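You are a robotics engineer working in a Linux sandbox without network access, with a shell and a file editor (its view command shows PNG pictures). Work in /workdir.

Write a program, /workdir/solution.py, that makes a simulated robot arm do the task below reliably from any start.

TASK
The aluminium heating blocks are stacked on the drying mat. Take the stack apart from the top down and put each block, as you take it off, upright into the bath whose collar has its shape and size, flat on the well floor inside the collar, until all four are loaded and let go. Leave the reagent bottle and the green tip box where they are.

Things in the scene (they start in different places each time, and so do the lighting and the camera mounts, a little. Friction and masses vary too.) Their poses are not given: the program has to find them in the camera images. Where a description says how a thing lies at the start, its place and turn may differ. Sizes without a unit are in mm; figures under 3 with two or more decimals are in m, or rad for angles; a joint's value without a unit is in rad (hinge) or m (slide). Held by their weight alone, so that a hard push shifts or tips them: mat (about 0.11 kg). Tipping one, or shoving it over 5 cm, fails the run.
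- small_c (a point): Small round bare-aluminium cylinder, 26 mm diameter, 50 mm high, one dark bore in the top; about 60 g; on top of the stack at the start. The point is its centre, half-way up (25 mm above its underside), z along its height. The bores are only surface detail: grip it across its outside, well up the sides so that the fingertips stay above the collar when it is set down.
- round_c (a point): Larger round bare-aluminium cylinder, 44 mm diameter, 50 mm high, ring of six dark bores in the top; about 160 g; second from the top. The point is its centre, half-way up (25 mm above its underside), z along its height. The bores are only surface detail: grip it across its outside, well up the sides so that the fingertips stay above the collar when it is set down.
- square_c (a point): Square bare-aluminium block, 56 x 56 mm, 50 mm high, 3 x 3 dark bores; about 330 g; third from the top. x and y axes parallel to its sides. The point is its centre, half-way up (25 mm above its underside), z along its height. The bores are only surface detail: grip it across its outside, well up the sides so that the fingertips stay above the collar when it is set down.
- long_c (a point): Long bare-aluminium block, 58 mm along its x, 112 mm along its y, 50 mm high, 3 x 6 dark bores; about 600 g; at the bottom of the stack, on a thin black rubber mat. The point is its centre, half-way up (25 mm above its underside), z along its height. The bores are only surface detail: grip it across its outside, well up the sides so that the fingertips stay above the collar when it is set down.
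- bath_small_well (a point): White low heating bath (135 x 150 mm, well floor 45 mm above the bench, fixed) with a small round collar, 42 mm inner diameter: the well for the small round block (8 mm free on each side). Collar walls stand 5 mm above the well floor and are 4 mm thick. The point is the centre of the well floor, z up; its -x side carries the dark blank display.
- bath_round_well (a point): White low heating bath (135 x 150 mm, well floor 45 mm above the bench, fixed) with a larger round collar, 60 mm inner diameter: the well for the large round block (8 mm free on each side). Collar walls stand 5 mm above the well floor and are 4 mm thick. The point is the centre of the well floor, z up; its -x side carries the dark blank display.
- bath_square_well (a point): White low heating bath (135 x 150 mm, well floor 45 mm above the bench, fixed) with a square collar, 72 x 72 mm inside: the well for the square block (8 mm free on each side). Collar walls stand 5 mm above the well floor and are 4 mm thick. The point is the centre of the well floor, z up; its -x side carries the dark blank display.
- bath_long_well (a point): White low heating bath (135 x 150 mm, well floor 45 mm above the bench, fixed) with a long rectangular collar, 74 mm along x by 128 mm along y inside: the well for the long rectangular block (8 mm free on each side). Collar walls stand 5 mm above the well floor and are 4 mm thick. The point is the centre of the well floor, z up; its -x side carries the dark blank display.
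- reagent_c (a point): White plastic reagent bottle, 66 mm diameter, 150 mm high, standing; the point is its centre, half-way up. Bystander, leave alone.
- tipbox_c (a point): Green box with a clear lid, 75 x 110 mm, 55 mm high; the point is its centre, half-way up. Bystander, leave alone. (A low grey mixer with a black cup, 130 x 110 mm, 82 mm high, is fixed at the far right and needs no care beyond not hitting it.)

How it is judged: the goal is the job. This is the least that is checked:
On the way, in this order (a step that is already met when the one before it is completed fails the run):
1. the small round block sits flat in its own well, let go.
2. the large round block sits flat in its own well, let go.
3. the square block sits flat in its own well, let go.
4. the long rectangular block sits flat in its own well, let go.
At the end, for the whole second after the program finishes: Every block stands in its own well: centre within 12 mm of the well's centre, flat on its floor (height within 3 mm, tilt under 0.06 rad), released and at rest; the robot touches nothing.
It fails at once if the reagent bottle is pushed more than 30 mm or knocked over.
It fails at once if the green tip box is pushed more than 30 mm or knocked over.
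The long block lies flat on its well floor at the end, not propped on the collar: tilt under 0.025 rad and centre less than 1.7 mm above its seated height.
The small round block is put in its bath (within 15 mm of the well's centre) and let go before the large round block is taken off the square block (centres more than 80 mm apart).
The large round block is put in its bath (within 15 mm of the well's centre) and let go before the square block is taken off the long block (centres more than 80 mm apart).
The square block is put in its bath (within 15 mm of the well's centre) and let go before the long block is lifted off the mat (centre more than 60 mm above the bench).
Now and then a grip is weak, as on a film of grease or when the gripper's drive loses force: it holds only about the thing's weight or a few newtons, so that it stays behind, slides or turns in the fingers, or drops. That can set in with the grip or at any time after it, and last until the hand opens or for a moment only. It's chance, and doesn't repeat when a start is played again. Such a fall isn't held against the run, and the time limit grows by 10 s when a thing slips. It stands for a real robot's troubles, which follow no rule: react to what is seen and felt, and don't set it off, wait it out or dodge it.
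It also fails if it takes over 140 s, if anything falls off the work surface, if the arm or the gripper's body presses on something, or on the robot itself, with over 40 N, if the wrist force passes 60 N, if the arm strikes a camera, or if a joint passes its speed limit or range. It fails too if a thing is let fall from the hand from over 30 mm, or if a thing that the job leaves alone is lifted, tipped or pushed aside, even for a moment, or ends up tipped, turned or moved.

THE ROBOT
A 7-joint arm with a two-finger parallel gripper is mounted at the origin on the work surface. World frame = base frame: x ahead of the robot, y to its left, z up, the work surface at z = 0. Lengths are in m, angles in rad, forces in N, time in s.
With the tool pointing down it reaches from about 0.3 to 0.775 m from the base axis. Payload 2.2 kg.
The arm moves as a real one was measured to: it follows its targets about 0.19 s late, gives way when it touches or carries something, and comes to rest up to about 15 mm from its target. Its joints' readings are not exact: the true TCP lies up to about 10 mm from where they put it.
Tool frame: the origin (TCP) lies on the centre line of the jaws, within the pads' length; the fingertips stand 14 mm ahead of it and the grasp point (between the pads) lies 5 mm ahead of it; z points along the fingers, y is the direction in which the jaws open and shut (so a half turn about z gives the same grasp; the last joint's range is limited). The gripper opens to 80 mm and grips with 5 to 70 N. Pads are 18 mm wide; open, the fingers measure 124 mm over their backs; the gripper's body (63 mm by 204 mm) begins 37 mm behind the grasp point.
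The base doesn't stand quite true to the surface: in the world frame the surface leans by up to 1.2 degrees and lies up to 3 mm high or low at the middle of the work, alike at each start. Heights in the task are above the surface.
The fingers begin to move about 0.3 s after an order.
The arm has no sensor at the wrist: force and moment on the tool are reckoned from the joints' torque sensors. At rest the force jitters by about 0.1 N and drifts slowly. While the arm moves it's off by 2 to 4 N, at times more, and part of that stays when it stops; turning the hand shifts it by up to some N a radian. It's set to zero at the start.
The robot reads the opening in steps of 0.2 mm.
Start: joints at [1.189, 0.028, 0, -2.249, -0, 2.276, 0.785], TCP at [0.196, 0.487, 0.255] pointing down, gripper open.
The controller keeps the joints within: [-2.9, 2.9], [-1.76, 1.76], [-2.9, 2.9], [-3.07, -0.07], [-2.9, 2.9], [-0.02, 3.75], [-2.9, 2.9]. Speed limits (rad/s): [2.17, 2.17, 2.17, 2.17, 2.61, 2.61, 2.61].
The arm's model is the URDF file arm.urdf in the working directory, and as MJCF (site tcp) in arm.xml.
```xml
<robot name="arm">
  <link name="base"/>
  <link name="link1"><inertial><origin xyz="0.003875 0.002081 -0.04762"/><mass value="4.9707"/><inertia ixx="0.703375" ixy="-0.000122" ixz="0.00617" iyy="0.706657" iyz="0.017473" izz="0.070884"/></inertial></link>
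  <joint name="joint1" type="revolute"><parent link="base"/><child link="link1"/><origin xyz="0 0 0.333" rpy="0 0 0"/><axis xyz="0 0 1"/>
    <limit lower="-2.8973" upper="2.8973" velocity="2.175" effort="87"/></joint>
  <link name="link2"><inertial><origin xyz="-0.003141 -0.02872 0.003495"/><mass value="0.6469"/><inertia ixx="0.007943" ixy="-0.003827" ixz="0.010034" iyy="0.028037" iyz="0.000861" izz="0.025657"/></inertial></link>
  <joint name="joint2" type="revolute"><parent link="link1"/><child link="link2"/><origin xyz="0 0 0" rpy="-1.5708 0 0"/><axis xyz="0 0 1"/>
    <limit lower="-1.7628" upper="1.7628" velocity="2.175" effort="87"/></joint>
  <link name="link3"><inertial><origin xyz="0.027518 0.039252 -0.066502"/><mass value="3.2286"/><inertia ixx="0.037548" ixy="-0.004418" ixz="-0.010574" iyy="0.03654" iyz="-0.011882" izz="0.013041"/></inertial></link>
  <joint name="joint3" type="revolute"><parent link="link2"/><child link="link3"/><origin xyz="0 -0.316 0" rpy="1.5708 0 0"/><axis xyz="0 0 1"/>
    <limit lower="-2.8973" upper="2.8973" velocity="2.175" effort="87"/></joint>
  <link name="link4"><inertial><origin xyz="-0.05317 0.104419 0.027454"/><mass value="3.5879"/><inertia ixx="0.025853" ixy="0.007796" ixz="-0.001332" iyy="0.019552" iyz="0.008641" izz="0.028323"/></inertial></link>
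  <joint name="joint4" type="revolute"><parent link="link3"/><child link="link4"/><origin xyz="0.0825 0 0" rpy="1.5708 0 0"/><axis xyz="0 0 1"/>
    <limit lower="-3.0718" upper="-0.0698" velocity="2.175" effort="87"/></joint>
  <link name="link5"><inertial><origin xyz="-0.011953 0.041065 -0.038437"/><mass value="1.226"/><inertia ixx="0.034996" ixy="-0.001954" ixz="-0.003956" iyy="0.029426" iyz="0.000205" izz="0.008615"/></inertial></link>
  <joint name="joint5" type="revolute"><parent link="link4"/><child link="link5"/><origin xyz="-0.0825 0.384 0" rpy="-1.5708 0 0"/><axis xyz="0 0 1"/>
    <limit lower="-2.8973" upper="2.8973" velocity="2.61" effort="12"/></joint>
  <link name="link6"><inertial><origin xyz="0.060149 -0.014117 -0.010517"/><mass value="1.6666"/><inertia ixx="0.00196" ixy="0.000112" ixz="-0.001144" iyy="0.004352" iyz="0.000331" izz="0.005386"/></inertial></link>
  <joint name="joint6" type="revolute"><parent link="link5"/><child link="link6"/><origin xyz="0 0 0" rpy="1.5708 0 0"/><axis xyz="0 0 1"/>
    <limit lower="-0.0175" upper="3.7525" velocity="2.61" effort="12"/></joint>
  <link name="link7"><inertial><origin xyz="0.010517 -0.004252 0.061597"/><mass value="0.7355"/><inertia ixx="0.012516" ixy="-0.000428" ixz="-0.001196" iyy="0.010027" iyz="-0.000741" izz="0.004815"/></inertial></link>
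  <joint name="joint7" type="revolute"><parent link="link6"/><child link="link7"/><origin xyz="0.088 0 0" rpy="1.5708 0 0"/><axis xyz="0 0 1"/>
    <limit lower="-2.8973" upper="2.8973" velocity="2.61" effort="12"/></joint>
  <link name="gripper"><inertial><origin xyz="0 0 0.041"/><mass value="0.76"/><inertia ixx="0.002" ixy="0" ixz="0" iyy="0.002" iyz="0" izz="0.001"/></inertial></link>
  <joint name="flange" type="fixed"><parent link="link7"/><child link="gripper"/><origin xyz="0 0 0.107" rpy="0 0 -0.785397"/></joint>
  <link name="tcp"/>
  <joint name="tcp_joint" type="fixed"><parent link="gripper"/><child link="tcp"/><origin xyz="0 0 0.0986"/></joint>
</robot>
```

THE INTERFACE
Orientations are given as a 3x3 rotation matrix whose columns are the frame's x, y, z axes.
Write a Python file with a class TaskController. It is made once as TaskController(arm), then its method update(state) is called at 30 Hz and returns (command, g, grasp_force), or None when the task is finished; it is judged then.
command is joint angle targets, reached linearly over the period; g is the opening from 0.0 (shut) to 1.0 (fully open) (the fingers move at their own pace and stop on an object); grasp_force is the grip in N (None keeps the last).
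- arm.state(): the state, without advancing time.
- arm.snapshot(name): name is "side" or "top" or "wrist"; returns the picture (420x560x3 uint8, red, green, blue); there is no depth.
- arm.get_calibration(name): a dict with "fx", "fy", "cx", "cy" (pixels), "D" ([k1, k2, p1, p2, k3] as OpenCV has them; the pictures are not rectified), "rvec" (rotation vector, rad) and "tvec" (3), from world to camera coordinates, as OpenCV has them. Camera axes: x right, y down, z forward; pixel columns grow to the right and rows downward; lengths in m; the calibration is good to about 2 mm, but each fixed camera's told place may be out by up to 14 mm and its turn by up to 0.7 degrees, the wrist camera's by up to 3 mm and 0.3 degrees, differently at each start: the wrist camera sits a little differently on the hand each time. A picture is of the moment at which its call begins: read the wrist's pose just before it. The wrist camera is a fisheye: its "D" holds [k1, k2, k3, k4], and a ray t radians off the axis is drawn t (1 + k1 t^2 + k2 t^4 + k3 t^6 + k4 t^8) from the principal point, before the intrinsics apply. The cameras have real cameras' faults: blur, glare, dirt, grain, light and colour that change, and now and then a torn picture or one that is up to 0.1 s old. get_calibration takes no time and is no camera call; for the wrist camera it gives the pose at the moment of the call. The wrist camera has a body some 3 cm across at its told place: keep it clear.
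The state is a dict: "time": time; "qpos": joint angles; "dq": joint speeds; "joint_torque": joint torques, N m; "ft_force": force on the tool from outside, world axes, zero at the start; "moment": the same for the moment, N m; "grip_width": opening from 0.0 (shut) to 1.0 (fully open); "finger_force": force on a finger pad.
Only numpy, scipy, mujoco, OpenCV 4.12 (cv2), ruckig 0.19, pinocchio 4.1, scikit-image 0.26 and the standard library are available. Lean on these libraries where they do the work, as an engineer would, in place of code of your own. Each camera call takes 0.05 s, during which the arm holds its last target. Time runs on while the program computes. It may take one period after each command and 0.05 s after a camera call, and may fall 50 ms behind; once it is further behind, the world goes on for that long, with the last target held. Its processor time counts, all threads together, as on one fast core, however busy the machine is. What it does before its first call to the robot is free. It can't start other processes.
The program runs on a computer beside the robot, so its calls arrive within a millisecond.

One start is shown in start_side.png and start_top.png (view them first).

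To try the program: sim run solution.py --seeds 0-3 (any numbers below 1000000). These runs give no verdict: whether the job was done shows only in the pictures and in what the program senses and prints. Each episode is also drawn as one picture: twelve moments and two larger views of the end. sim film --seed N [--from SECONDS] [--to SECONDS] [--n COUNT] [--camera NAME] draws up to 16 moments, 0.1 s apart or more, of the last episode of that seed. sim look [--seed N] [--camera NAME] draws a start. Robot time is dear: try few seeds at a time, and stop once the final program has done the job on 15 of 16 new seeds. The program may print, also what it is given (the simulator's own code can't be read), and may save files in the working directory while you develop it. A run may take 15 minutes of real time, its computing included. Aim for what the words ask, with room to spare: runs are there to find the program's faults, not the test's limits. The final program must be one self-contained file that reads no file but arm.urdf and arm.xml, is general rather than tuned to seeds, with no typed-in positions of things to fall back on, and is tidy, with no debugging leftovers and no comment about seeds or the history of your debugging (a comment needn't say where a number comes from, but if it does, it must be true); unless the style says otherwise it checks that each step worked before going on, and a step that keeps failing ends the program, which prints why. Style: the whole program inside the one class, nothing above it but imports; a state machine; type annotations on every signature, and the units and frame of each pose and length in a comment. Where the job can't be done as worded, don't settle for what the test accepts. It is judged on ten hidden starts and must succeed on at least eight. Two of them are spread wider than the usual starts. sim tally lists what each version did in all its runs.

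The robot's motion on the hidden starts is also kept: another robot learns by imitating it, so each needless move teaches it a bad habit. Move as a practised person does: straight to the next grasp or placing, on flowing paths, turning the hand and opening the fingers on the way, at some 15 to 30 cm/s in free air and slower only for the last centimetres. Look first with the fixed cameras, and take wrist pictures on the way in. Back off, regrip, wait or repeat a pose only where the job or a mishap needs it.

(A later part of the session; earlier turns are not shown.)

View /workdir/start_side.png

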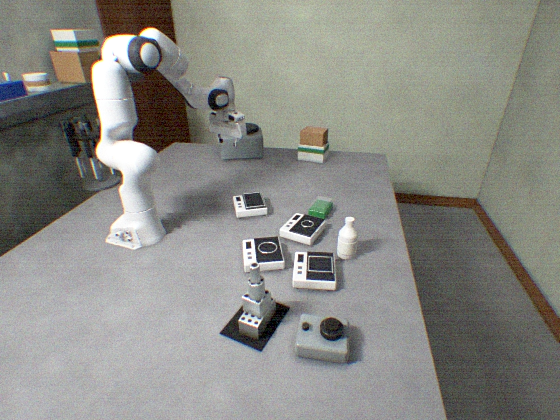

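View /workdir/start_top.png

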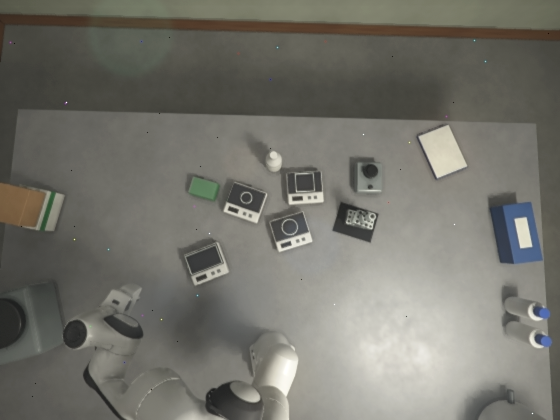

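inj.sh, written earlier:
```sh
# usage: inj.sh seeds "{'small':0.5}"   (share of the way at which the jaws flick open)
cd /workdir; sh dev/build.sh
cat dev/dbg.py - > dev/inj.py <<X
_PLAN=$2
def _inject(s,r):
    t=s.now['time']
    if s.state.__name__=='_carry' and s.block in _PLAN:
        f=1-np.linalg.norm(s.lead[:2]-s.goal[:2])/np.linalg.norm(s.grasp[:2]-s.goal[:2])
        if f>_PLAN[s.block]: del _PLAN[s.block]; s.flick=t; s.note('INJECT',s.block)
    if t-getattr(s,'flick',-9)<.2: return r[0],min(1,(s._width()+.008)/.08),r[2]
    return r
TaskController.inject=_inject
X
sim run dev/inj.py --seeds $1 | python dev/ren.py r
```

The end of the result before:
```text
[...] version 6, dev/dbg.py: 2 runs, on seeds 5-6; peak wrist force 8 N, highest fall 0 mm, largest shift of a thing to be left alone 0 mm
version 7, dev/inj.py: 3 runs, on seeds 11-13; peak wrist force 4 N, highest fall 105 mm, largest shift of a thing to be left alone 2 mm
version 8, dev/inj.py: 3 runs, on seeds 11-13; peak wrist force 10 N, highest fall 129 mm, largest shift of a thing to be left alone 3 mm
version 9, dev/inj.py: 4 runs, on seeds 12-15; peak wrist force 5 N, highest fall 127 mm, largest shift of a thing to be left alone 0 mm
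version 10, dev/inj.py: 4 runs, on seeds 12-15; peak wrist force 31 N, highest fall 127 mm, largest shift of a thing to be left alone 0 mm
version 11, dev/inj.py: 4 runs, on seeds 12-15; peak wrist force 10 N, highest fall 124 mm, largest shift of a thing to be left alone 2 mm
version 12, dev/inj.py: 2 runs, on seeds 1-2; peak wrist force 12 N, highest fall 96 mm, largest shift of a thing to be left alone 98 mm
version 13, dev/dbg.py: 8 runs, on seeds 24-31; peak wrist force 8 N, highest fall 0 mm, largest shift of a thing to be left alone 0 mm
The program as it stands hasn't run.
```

```bash
cd /workdir && sed -n 292,456p solution.py; ls data | head -80; ls -t pics | head -20; cat dev/inj.sh dev/inj2.sh dev/ren.py
```

```bash
cd /workdir && sim film --seed 1 --n 16 --camera top; sim film --seed 2 --n 16 --camera top
```

```text

    # ------------------------------------------------------------------ states after a mishap

    def _set_back(self) -> None:
        """Return a block whose grip went slack before it had left its place, and grip it anew."""
        if self._waited() > 0.3 and np.linalg.norm(self.hand[:3, 3] - self.grasp[:3]) < 0.004 or self._waited() > 1:
            self.jaws = self._wide()
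        if self.opening > self._width() + 0.004 or self._waited() > 3:
            if self._another_try("the grip went slack"):
                self.held, self.jaws = None, 0.0
                self._enter(self._close)

    def _another_try(self, reason: str) -> bool:
        """Count a failure; False, with the program stopped, if the block has had too many."""
        self.failures[self.block] += 1
        if self.failures[self.block] >= self.ATTEMPTS:
            self._stop(f"{self.ATTEMPTS} tries at the {self.block} block failed, the last because {reason}")
            return False
        print(f"At {self.now['time']:.1f} s the {self.block} block needs another try: {reason}.")
        return True

    def _retry(self, reason: str) -> None:
        """Let go, and list where to look for the block."""
        if not self._another_try(reason):
            return
        former = self.poses[self.block]
        self.lost_at = (former if self.held is None else self.hand)[:3, 3].copy()
        guesses = [self._pose((*self.lost_at[:2], level + self.HEIGHT)) for level in (0.0, self.WELL_FLOOR)]
        self.lookouts = [self._lookout(self.lost_at[:2], max(0.18, self.lost_at[2]), 0.06, guesses, 0.12)]
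        if np.linalg.norm(self.lost_at[:2] - former[:2, 3]) < 0.04:
            before_face = former[:2, 3] + 0.04 * former[:2, 2]
            self.lookouts.insert(0, self._lookout(before_face, former[2, 3] + 0.06, 0.0, [former], 0.035))
        self.held = self.stopover = self.outlined = None
        self.load, self.yielding, self.jaws = 0.0, False, self._wide()
        self._forget(self.block)
        self._halt(self.aim)
        self._enter(self._let_go)

    def _lookout(self, place: np.ndarray, z: float, setback: float, guesses: list[np.ndarray],
                 reach: float) -> SimpleNamespace:
        """A station at world height z, a setback short of a world x and y (all m), with what to search from there."""
        heading = self.aim[3]
        station = np.r_[place - setback * np.array([np.cos(heading), np.sin(heading)]), z, heading, 0, 0]
        radius = np.linalg.norm(station[:2])
        station[:2] *= np.clip(radius, 0.3, 0.74) / radius
        station[3] += self._last_joint(station) - np.clip(self._last_joint(station), -2.5, 2.5)
        return SimpleNamespace(station=station, guesses=guesses, reach=reach, spot=None)

    def _let_go(self) -> None:
        """Wait for the fingers to be off the block."""
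        if self._waited() > 0.4 and (self.now["finger_force"] < 1 or self._waited() > 1.5):
            self._next_lookout()

    def _next_lookout(self) -> None:
        """Head for the next lookout or, after the last, out of the top camera's way."""
        if self.lookouts:
            station, state = self.lookouts[0].station, self._seek
        else:
            bearing = np.arctan2(self.lost_at[1], self.lost_at[0])
            bearing += 0.9 if bearing > 0 else -0.9
            place = 0.36 * np.array([np.cos(bearing), np.sin(bearing)])
            station, state = self._lookout(place, 0.25, 0.0, [], 0.0).station, self._stand_back
        self.goal = self._clear_of(self._obstacles(True), station)
        self._plan_route(self.goal, float(np.clip(self.goal[2] - self.lead[2], 0, 0.04)))
        self._enter(state)

    def _seek(self) -> None:
        """Look for the block's bores from a lookout."""
        view = self._glance() if self._waited() > 0.6 else None
        if not view:
            return
        for block in self.BLOCKS:
            self._sight(view, "bath_" + block)
        pose = self._discover(view, self.lookouts[0].guesses, self.lookouts[0].reach)
        self._sense(self.arm.state())
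        if pose is not None:
            self.poses[self.block], self.outlined = pose, None
            if self._seated(self.block):
                self.todo.pop(0)
                self._start_next()
            else:
                self._start_approach()
        elif self._waited() > 0.9:
            lookout = self.lookouts.pop(0)
            if lookout.spot is not None:  # no bores from above, so look at both ends and both sides
                self.outlined = self._lying_pose(view, lookout.spot)
                along, across = 0.16 * self.outlined[:2, 2], 0.16 * self.outlined[:2, 0]  # m, world
                self.lookouts = [self._lookout(lookout.spot[:2] + side, 0.15, 0.076, lookout.guesses, lookout.reach)
                                 for side in (along, -along, across, -across)]
            if self.lookouts or self.outlined is None:
                self._next_lookout()
            elif self.block == "long":
                self._stop("the long block has fallen so that its bores cannot be seen from any side")
            else:
                self.poses[self.block] = self.outlined
                self._start_approach()

    def _stand_back(self) -> None:
        """Find the lost block with the top camera, then go and look at it from above."""
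        if self._waited() < 0.6 or not self._another_try("its bores are not to be seen"):
            return
        spot = self._find_change(self._top_view())
        leans = np.radians([90] if self.block == "small" else [20, 38, 60, 90])
        attitudes = [(0.0, 0.0), *((lean, bearing) for lean in leans
                                   for bearing in np.linspace(0, 2 * np.pi, round(18 * np.sin(lean)), endpoint=False))]
        guesses = []
        for attitude, z in product(attitudes, (0.02, 0.045, 0.068)):  # m, world z of its centre
            centre = self._pose((*spot[:2], z))
            centre[:3, :3] = Rotation.from_euler("yz", attitude).as_matrix()
            guesses.append(centre @ self._pose((0, 0, self.HEIGHT / 2)))
        self.lookouts = [self._lookout(spot[:2], 0.15, 0.076, guesses, 0.025 + 0.6 * self.HALF[self.block][1])]
        self.lookouts[0].spot = spot
        self._next_lookout()

    # ------------------------------------------------------------------ checks

    def _watch_load(self, view: SimpleNamespace | None) -> bool:
        """Steer the held block at its well; False, with a retry begun, if it has left the fingers."""
        if self.opening < self._width() - 0.005:
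            self._retry("it slipped out of the fingers")
            return False
        if view and self.stopover is None:
            self._sight_load(view)
            self._sight(view, "bath_" + self.block)
            self._retarget(next(self._stations(self._destination(), self.held, self.goal)))
        return True

    def _check_seated(self, view: SimpleNamespace) -> bool:
        """Look at the block just let go; False, with a retry begun, if it is not seen in its well in time."""
        block = self.unchecked
        if block is None:
            return True
        self._sight(view, "bath_" + block)
        pose = self._sight_close(view, block, self.poses[block], 0.7)
        if pose is not None:
            self.poses[block] = pose
            if self._seated(block):
                self.unchecked = None
                return True
        if self.now["time"] - self.entered_at < 0.9:
            return True
        self.todo.insert(0, block)
        self.block, self.unchecked = block, None
        self._retry("it is not seen to sit in its well")
        return False

    def _seated(self, block: str) -> bool:
        """Whether the block stands upright on its well floor, wholly inside the collar."""
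        offset = np.linalg.inv(self._seat(block)) @ self.poses[block]  # pose in the frame of a centred block
        foot = self._apply(offset, self._outline(block, 0, -self.HEIGHT, 0)[:, :3])[:, :2]
        extent = np.linalg.norm(foot, axis=1, keepdims=True) if block in self.CYLINDERS else np.abs(foot)
        return bool("bath_" + block in self.doubt and (extent - self.HALF[block]).max() < self.WELL_PLAY - 0.001
                    and abs(offset[2, 3]) < 0.006 and offset[2, 2] > np.cos(0.08))

    def _lined_up(self) -> bool:
        """Whether the fingers are open and the hand is near enough to its line of approach to go on down."""
        hand = self._hand_pose(self.goal)
        aside = np.linalg.norm(np.cross(self.aim[:3] - hand[:3, 3], hand[:3, 2]))
        return bool(self.opening > self._wide() - 0.006 and aside < 0.012 and np.abs(self.aim - self.goal)[3:].max() < 0.2)

    def _aimed(self) -> bool:
        """Whether the well is known closely enough, and a steeply tilted hand has settled, to let the block down."""
        known = self.stopover is not None or self.doubt.get("bath_" + self.block, 1) < 0.0035
        return known and (abs(self.goal[4]) < 0.3 or (self._waited() > 0.5 and self._off_goal() < 0.002))

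armx.npy
d11.pkl
d12.pkl
d13.pkl
e3.pkl
r1.pkl
r10.pkl
r11.pkl
r12.pkl
r13.pkl
r14.pkl
r15.pkl
r2.pkl
r24.pkl
r25.pkl
r26.pkl
r27.pkl
r28.pkl
r29.pkl
r3.pkl
r30.pkl
r31.pkl
r4.pkl
r5.pkl
r6.pkl
r7.pkl
r8.pkl
r9.pkl
rb12.pkl
rb13.pkl
rb14.pkl
rb15.pkl
rc12.pkl
rc13.pkl
rc14.pkl
rc15.pkl
rd12.pkl
rd13.pkl
rd14.pkl
rd15.pkl
s0.pkl
s1.pkl
s10.pkl
s11.pkl
s12.pkl
s13.pkl
s14.pkl
s15.pkl
s16.pkl
s17.pkl
s18.pkl
s19.pkl
s2.pkl
s20.pkl
s21.pkl
s22.pkl
s23.pkl
s24.pkl
s25.pkl
s26.pkl
s27.pkl
s28.pkl
s29.pkl
s3.pkl
s30.pkl
s31.pkl
s32.pkl
s33.pkl
s34.pkl
s35.pkl
s36.pkl
s37.pkl
s38.pkl
s39.pkl
s4.pkl
s40.pkl
s41.pkl
s42.pkl
s43.pkl
s44.pkl
w.png
p.png
film_104_31.png
film_104_30.png
film_104_29.png
film_104_28.png
film_104_27.png
film_104_26.png
film_104_25.png
film_104_24.png
film_56_2.png
film_56_1.png
film_54_15.png
film_54_14.png
film_54_13.png
film_54_12.png
film_50_15.png
film_50_14.png
film_50_13.png
film_50_12.png
# usage: inj.sh seeds "{'small':0.5}"   (share of the way at which the jaws flick open)
cd /workdir; sh dev/build.sh
cat dev/dbg.py - > dev/inj.py <<X
_PLAN=$2
def _inject(s,r):
    t=s.now['time']
    if s.state.__name__=='_carry' and s.block in _PLAN:
        f=1-np.linalg.norm(s.lead[:2]-s.goal[:2])/np.linalg.norm(s.grasp[:2]-s.goal[:2])
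        if f>_PLAN[s.block]: del _PLAN[s.block]; s.flick=t; s.note('INJECT',s.block)
    if t-getattr(s,'flick',-9)<.2: return r[0],min(1,(s._width()+.008)/.08),r[2]
    return r
TaskController.inject=_inject
X
sim run dev/inj.py --seeds $1 | python dev/ren.py r
# usage: inj.sh seeds "{'small':0.5}"   (share of the way at which the jaws flick open)
cd /workdir; sh dev/build.sh
cat dev/dbg.py - > dev/inj.py <<X
_PLAN=$2
def _inject(s,r):
    t=s.now['time']
    if s.state.__name__=='_carry' and s.block in _PLAN:
        f=1-np.linalg.norm(s.lead[:2]-s.goal[:2])/np.linalg.norm(s.grasp[:2]-s.goal[:2])
        if f>_PLAN[s.block]: del _PLAN[s.block]; s.flick=t; s.note('INJECT',s.block)
    if t-getattr(s,"flick",-9)<dict(small=.01,round=.05,square=.01,long=.05)[s.block]: return r[0],(s._width()+.002)/.08,r[2]
    return r
TaskController.inject=_inject
X
sim run dev/inj.py --seeds $1 | python dev/ren.py r
import sys,re,os
seed=None
for l in sys.stdin:
    m=re.match(r'seed (\d+)',l)
    if m: seed=int(m[1])
    m=re.search(r'FILE (\S+)',l)
    if m: os.rename(m[1],f'data/{sys.argv[1]}{seed}.pkl')
    else: print(l,end='')
```

```text
picture: /workdir/pics/part_0_1.png
picture: /workdir/pics/part_1_2.png
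```

View /workdir/pics/part_0_1.png

View /workdir/pics/part_1_2.png

```bash
cd /workdir && python dev/off.py n r1 | grep -v -i "sight\|fit" | tail -60; python dev/off.py n r2 | grep -v -i "sight\|fit" | tail -60
```

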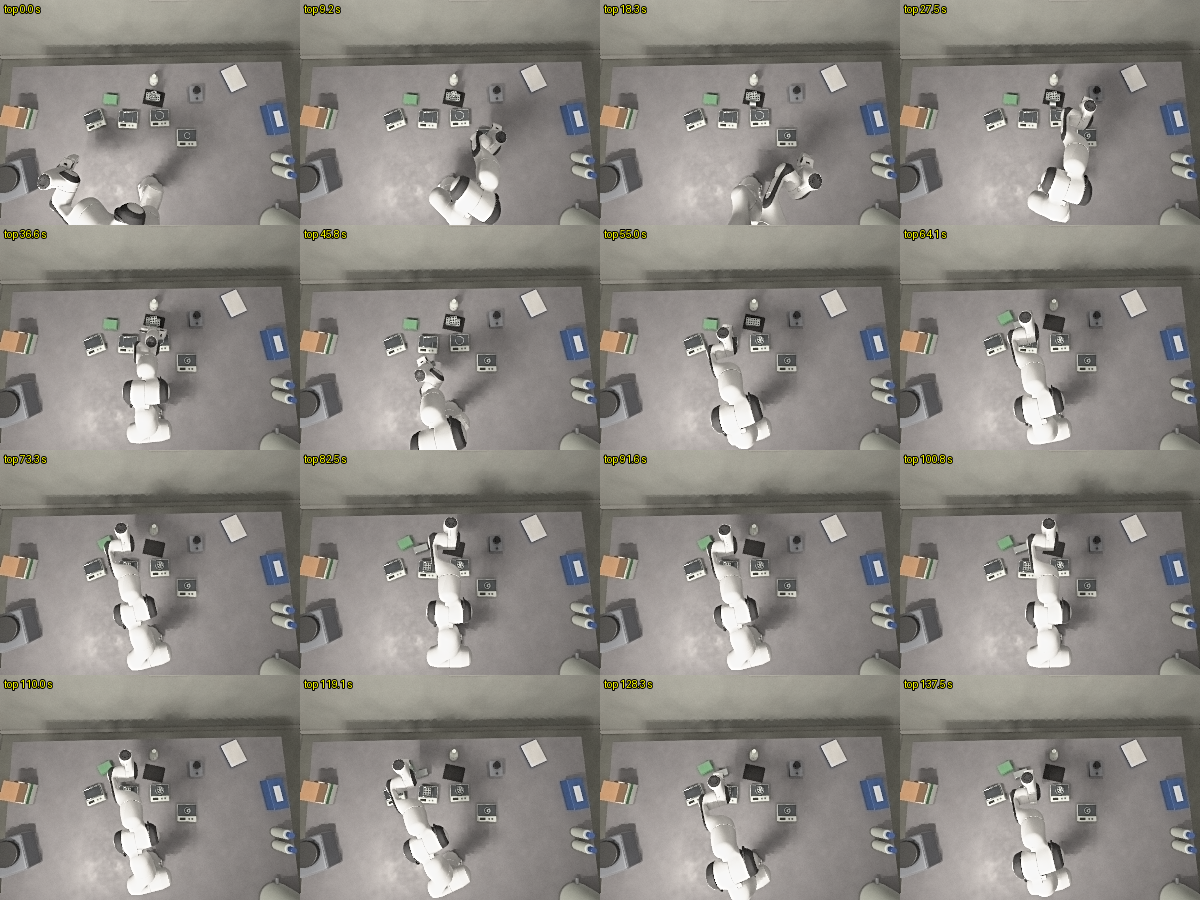

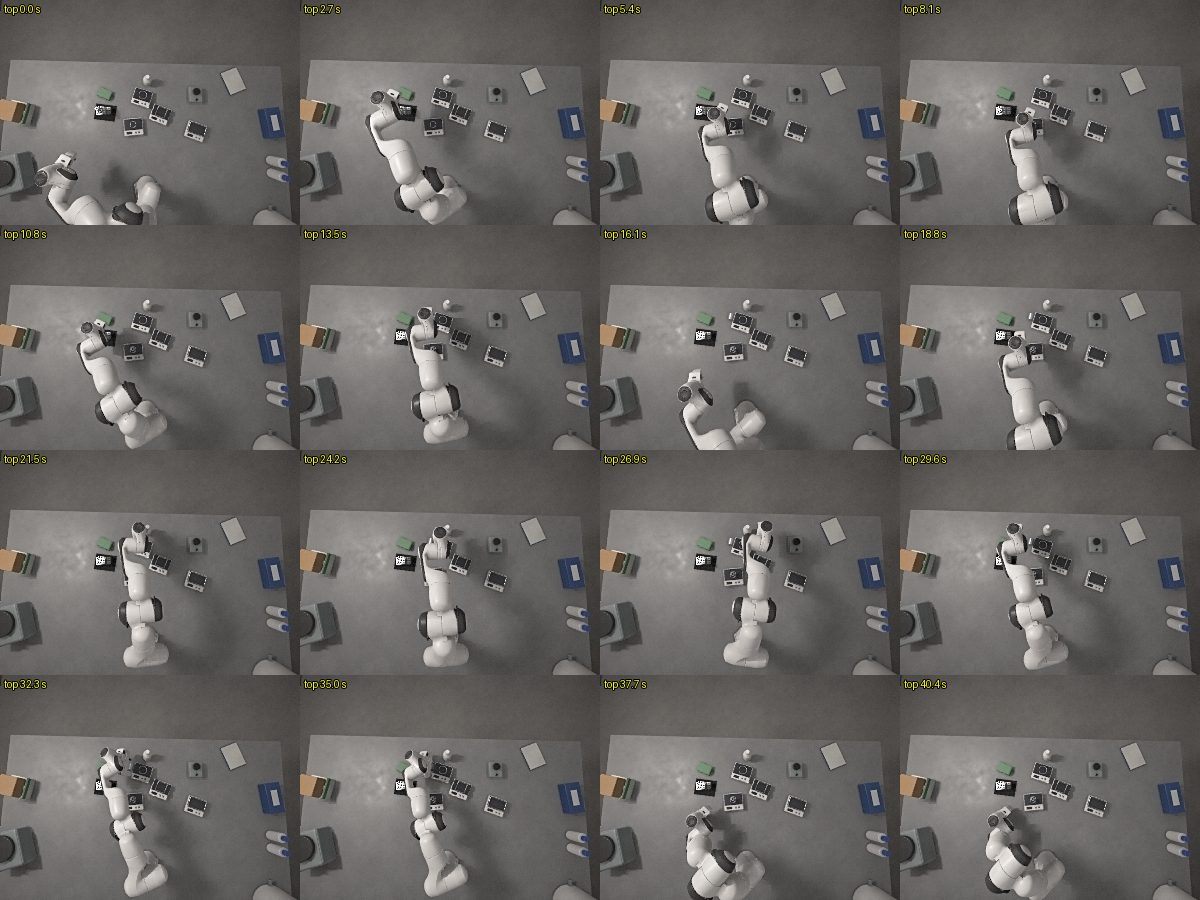

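```text
54.52 load [ -1.1  -5.8 -16.9] [ 0.026 -0.009] 1.583 share 0.187 0.694
54.52 load [ 2.347 -2.768  1.607] [ 0.043 -0.005] 1.572 share 1.0 0.954
54.52 STATE _carry square off [  86.  -103.5   34.7] goal [ 0.541  0.155  0.097  1.519 -0.     0.   ]
54.71 load [ 2.287 -2.77   1.644] [ 0.045 -0.004] 1.572 share 1.0 0.954
54.89 load [ 2.246 -2.755  1.604] [0.055 0.002] 1.575 share 1.0 0.954
55.08 load [ 2.223 -2.742  1.584] [ 0.058 -0.002] 1.573 share 1.0 0.954
55.16 STATE _lower square off [ 2.4 -0.8 41. ] goal [ 0.543  0.155  0.099  1.525 -0.058  0.   ]
55.26 load [ 2.302 -2.747  1.527] [ 0.054 -0.005] 1.572 share 1.0 0.954
55.44 load [ 2.283 -2.748  1.556] [ 0.05  -0.006] 1.571 share 1.0 0.954
55.99 STATE _release square off [-1.497  1.706  0.768] goal [ 0.543  0.156  0.1    1.514 -0.05   0.   ]
56.42 grip long [ 0.    0.   -0.02] [ 0. -0. -1.] 37.2 41.4 [ 0.699 -0.055  0.042  1.342 -0.    -0.   ]
56.42 grip long [-0.   -0.   -0.02] [ 0.     0.247 -0.969] 16.1 21.7 [ 0.699 -0.055  0.042  1.342 -0.25  -0.   ]
56.42 grip long [ 0.    -0.011 -0.02 ] [ 0.     0.247 -0.969] 10.3 17.6 [ 0.696 -0.065  0.042  1.342 -0.25  -0.   ]
56.42 grip long [ 0.    -0.022 -0.02 ] [ 0.     0.247 -0.969] 0.881 9.8 [ 0.694 -0.076  0.042  1.342 -0.25  -0.   ]
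56.42 STATE _approach long off [-151.8  232.1   57.8] goal [ 0.694 -0.076  0.042  1.342 -0.25  -0.   ]
56.62 load [ 2.61  -2.531  0.709] [ 0.052 -0.02 ] 1.569 share 1.0 1.0
56.62 seated square [-0.698  0.015  0.461] [-0.021  0.002] 0.34
58.56 STATE _descend long off [ -6.9 -18.5  64.6] goal [ 0.695 -0.067  0.033  1.442 -0.25  -0.   ]
59.46 STATE _close long off [-3.227 -0.831  2.314] goal [ 0.695 -0.067  0.034  1.443 -0.25  -0.   ]
60.06 STATE _carry long off [ 145.8 -486.6  -48.1] goal [ 0.549  0.419  0.082  1.927 -0.25   0.   ]
60.09 load [ 28.1  -2.4 -16.1] [ 0.251 -0.019] 1.592 share 0.958 0.833
60.48 load [ 28.2  -2.4 -15.7] [ 0.258 -0.022] 1.592 share 0.975 0.833
60.86 load [ 28.2  -2.4 -15.8] [ 0.26  -0.022] 1.592 share 0.983 0.826
61.24 load [ 28.2  -2.4 -15.8] [ 0.259 -0.024] 1.591 share 0.992 0.826
61.62 load [ 28.2  -2.4 -15.8] [ 0.258 -0.023] 1.591 share 0.975 0.833
61.67 INJECT long
62.01 load [ 28.5  -2.6 -14.4] [ 0.278 -0.027] 1.586 share 0.958 0.833
62.16 STATE _let_go long off [  76.9 -238.    77.1] goal [ 0.549  0.418  0.078  1.943 -0.282  0.   ]
62.56 STATE _seek long off [-23.3  85.2 -30.2] goal [0.636 0.121 0.18  1.731 0.    0.   ]
64.20 STATE _stand_back long off [ 497.8 -211.   -71.9] goal [0.137 0.333 0.25  1.731 0.    0.   ]
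67.25 found change [0.702 0.202 0.032]
67.25 STATE _seek long off [-576.   207.2   99.1] goal [0.714 0.127 0.15  1.731 0.    0.   ]
71.56 found outline [0.723 0.194 0.032] [0.94  0.342 0.   ]
71.56 STATE _seek long off [-11.1 -24.3  -2.6] goal [0.724 0.152 0.15  1.731 0.    0.   ]
74.04 STATE _seek long off [161.2  79.3  -1.9] goal [0.563 0.072 0.15  1.731 0.    0.   ]
76.83 STATE _seek long off [ -95.3 -204.1   -3.1] goal [0.659 0.277 0.15  1.731 0.    0.   ]
79.75 STATE _seek long off [-81.3 300.  -40.7] goal [ 0.74  -0.023  0.188  1.731  0.     0.   ]
83.30 STATE _stand_back long off [ 602.2 -355.2  -63.2] goal [0.137 0.333 0.25  1.731 0.    0.   ]
86.95 found change [0.701 0.201 0.032]
86.95 STATE _seek long off [-576.6  205.6   97.7] goal [0.714 0.126 0.15  1.731 0.    0.   ]
91.35 found outline [0.723 0.196 0.032] [0.94  0.342 0.   ]
91.35 STATE _seek long off [-11.2 -24.7  -2.7] goal [0.724 0.152 0.15  1.731 0.    0.   ]
93.65 STATE _seek long off [161.3  79.1  -1.9] goal [0.563 0.071 0.15  1.731 0.    0.   ]
96.33 STATE _seek long off [ -95.3 -204.1   -3.1] goal [0.659 0.277 0.15  1.731 0.    0.   ]
99.11 STATE _seek long off [-81.3 300.  -40.7] goal [ 0.74  -0.023  0.188  1.731  0.     0.   ]
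102.63 STATE _stand_back long off [ 602.1 -355.5  -63.2] goal [0.137 0.333 0.25  1.731 0.    0.   ]
106.28 found change [0.701 0.201 0.032]
106.28 STATE _seek long off [-576.6  205.9   97.7] goal [0.714 0.126 0.15  1.731 0.    0.   ]
110.81 found outline [0.723 0.196 0.032] [0.94  0.342 0.   ]
110.81 STATE _seek long off [-11.2 -24.4  -2.6] goal [0.724 0.151 0.15  1.731 0.    0.   ]
113.22 STATE _seek long off [161.4  79.4  -1.9] goal [0.563 0.071 0.15  1.731 0.    0.   ]
116.03 STATE _seek long off [ -95.3 -204.4   -3.1] goal [0.659 0.276 0.15  1.731 0.    0.   ]
118.97 STATE _seek long off [-81.3 300.1 -40.6] goal [ 0.74  -0.023  0.188  1.731  0.     0.   ]
122.60 STATE _stand_back long off [ 602.1 -355.7  -63.3] goal [0.137 0.333 0.25  1.731 0.    0.   ]
126.25 found change [0.701 0.201 0.032]
126.25 STATE _seek long off [-576.6  206.    97.7] goal [0.714 0.126 0.15  1.731 0.    0.   ]
130.88 found outline [0.723 0.195 0.032] [0.94  0.342 0.   ]
130.88 STATE _seek long off [-11.2 -24.8  -2.7] goal [0.724 0.151 0.15  1.731 0.    0.   ]
133.28 STATE _seek long off [161.4  79.5  -1.9] goal [0.563 0.071 0.15  1.731 0.    0.   ]
136.00 STATE _seek long off [ -95.3 -204.4   -3.1] goal [0.659 0.276 0.15  1.731 0.    0.   ]
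0.00 STATE _survey small off [0. 0. 0.] goal [0.195 0.487 0.249 1.189 0.002 0.   ]
0.55 grip small [ 0.    0.   -0.02] [ 0. -0. -1.] 0.806 1.613 [ 0.578  0.347  0.183  1.189 -0.     0.   ]
0.55 STATE _approach small off [-382.5  139.4   65.6] goal [ 0.578  0.347  0.183  1.189 -0.     0.   ]
2.65 STATE _descend small off [ 3.  -2.3 71.5] goal [ 0.572  0.345  0.189  1.189 -0.    -0.   ]
3.42 STATE _close small off [-0.4 -0.4 10.3] goal [ 0.571  0.346  0.189  1.189 -0.    -0.   ]
4.08 STATE _carry small off [ 92.5 237.9 108.6] goal [0.478 0.108 0.078 1.189 0.    0.   ]
4.12 load [  1.9  -0.9 -24.6] [-0.003 -0.004] 1.296 share 0.812 1.0
4.50 load [  2.2  -1.  -24.9] [-0.003 -0.004] 1.296 share 0.812 1.0
4.75 INJECT small
4.88 load [  2.2  -1.  -24.9] [-0.003 -0.005] 1.296 share 0.929 0.875
5.20 load [  3.2  -0.4 -20. ] [-0.004 -0.005] 1.296 share 1.0 1.0
5.38 load [  2.4  -0.3 -19.3] [-0.004 -0.005] 1.296 share 1.0 1.0
5.57 load [  2.4  -0.3 -19.3] [-0.004 -0.005] 1.296 share 1.0 1.0
5.75 load [  2.3  -0.3 -19.2] [-0.004 -0.004] 1.296 share 1.0 1.0
5.93 load [  2.3  -0.3 -19.2] [-0.005 -0.004] 1.296 share 1.0 1.0
5.93 STATE _lower small off [ 4.1 -1.3 46.3] goal [0.473 0.105 0.076 1.189 0.    0.   ]
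6.12 load [  2.1  -0.3 -19.1] [-0.005 -0.004] 1.296 share 1.0 1.0
6.30 load [  2.1  -0.3 -19. ] [-0.005 -0.004] 1.296 share 1.0 1.0
6.78 STATE _release small off [ 1.38  -0.287  1.608] goal [0.472 0.105 0.076 1.189 0.    0.   ]
7.22 grip round [ 0.    0.   -0.02] [ 0. -0. -1.] 0.806 5.5 [ 0.572  0.34   0.143  1.189 -0.    -0.   ]
7.22 STATE _approach round off [ -99.4 -234.9  -66.2] goal [ 0.572  0.34   0.143  1.189 -0.    -0.   ]
7.42 load [  1.5   0.3 -19.4] [-0.004 -0.006] 1.294 share 1.0 1.0
7.42 seated small [ 0.463 -0.598  1.634] [-0.008 -0.003] 0.978
9.32 STATE _descend round off [-1.7  3.7 69.6] goal [ 0.572  0.344  0.136  1.189 -0.    -0.   ]
10.08 STATE _close round off [-0.3 -1.   9.9] goal [ 0.571  0.345  0.137  1.189 -0.    -0.   ]
10.75 STATE _carry round off [-141.9  307.    56.2] goal [0.713 0.037 0.079 1.975 0.    0.   ]
10.78 load [  1.4  -0.9 -24.9] [-0.019 -0.02 ] 1.315 share 0.978 0.639
11.17 load [  1.6  -0.9 -25. ] [-0.023 -0.022] 1.315 share 0.978 0.639
11.52 INJECT round
11.55 load [  1.7  -0.9 -25.1] [-0.031 -0.019] 1.318 share 0.936 0.653
11.93 load [ -0.9  -0.3 -25.1] [-0.033 -0.017] 1.317 share 0.136 0.611
11.93 load [ 4.5 -0.1  4.9] [ 0.457 -0.02 ] 1.34 share 0.333 1.0
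12.02 STATE _let_go round off [-73.9 154.5  76.3] goal [0.714 0.035 0.076 1.977 0.    0.   ]
12.42 STATE _seek round off [  7.8  34.4 -33.6] goal [0.645 0.13  0.18  1.652 0.    0.   ]
13.87 STATE _stand_back round off [ 511.6 -202.8  -71.7] goal [0.134 0.334 0.25  1.652 0.    0.   ]
16.97 found change [0.74  0.133 0.029]
16.97 STATE _seek round off [-602.8  278.3   99. ] goal [0.738 0.056 0.15  1.652 0.    0.   ]
21.08 found outline [0.719 0.123 0.029] [-0.996  0.087  0.   ]
21.08 STATE _seek round off [150.8 -13.9  -2.5] goal [0.587 0.071 0.15  1.652 0.    0.   ]
23.28 STATE _seek round off [-152.4   36.   -42.7] goal [0.739 0.035 0.19  1.652 0.    0.   ]
25.62 STATE _seek round off [  6.3 138.5  38.1] goal [ 0.732 -0.102  0.15   1.652  0.     0.   ]
27.62 STATE _seek round off [  20.5 -304.1   -0.7] goal [0.712 0.203 0.15  1.652 0.    0.   ]
30.19 grip round [ 0.    -0.004 -0.025] [ 0.  1. -0.] 8.9 15.6 [0.744 0.123 0.032 1.484 0.524 0.   ]
30.19 STATE _approach round off [-32.5  79.5 116.7] goal [0.744 0.123 0.032 1.484 0.524 0.   ]
32.33 STATE _descend round off [ 1.3 23.6 34.1] goal [0.744 0.123 0.032 1.484 0.524 0.   ]
34.08 STATE _close round off [0.1 5.5 5.3] goal [0.744 0.123 0.032 1.484 0.524 0.   ]
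34.74 STATE _carry round off [ 395.3 -230.3   -1.5] goal [ 0.345  0.357  0.029  0.8   -0.104  0.   ]
37.39 STATE _lower round off [ 0.9 -2.3 44.5] goal [ 0.345  0.357  0.029  0.8   -0.104  0.   ]
38.58 STATE _release round off [ -0.8  -2.3 -12.9] goal [ 0.345  0.357  0.029  0.8   -0.104  0.   ]
39.01 STATE None round off [ -0.1  -1.  -13.2] goal [ 0.345  0.357  0.029  0.8   -0.104  0.   ]
```

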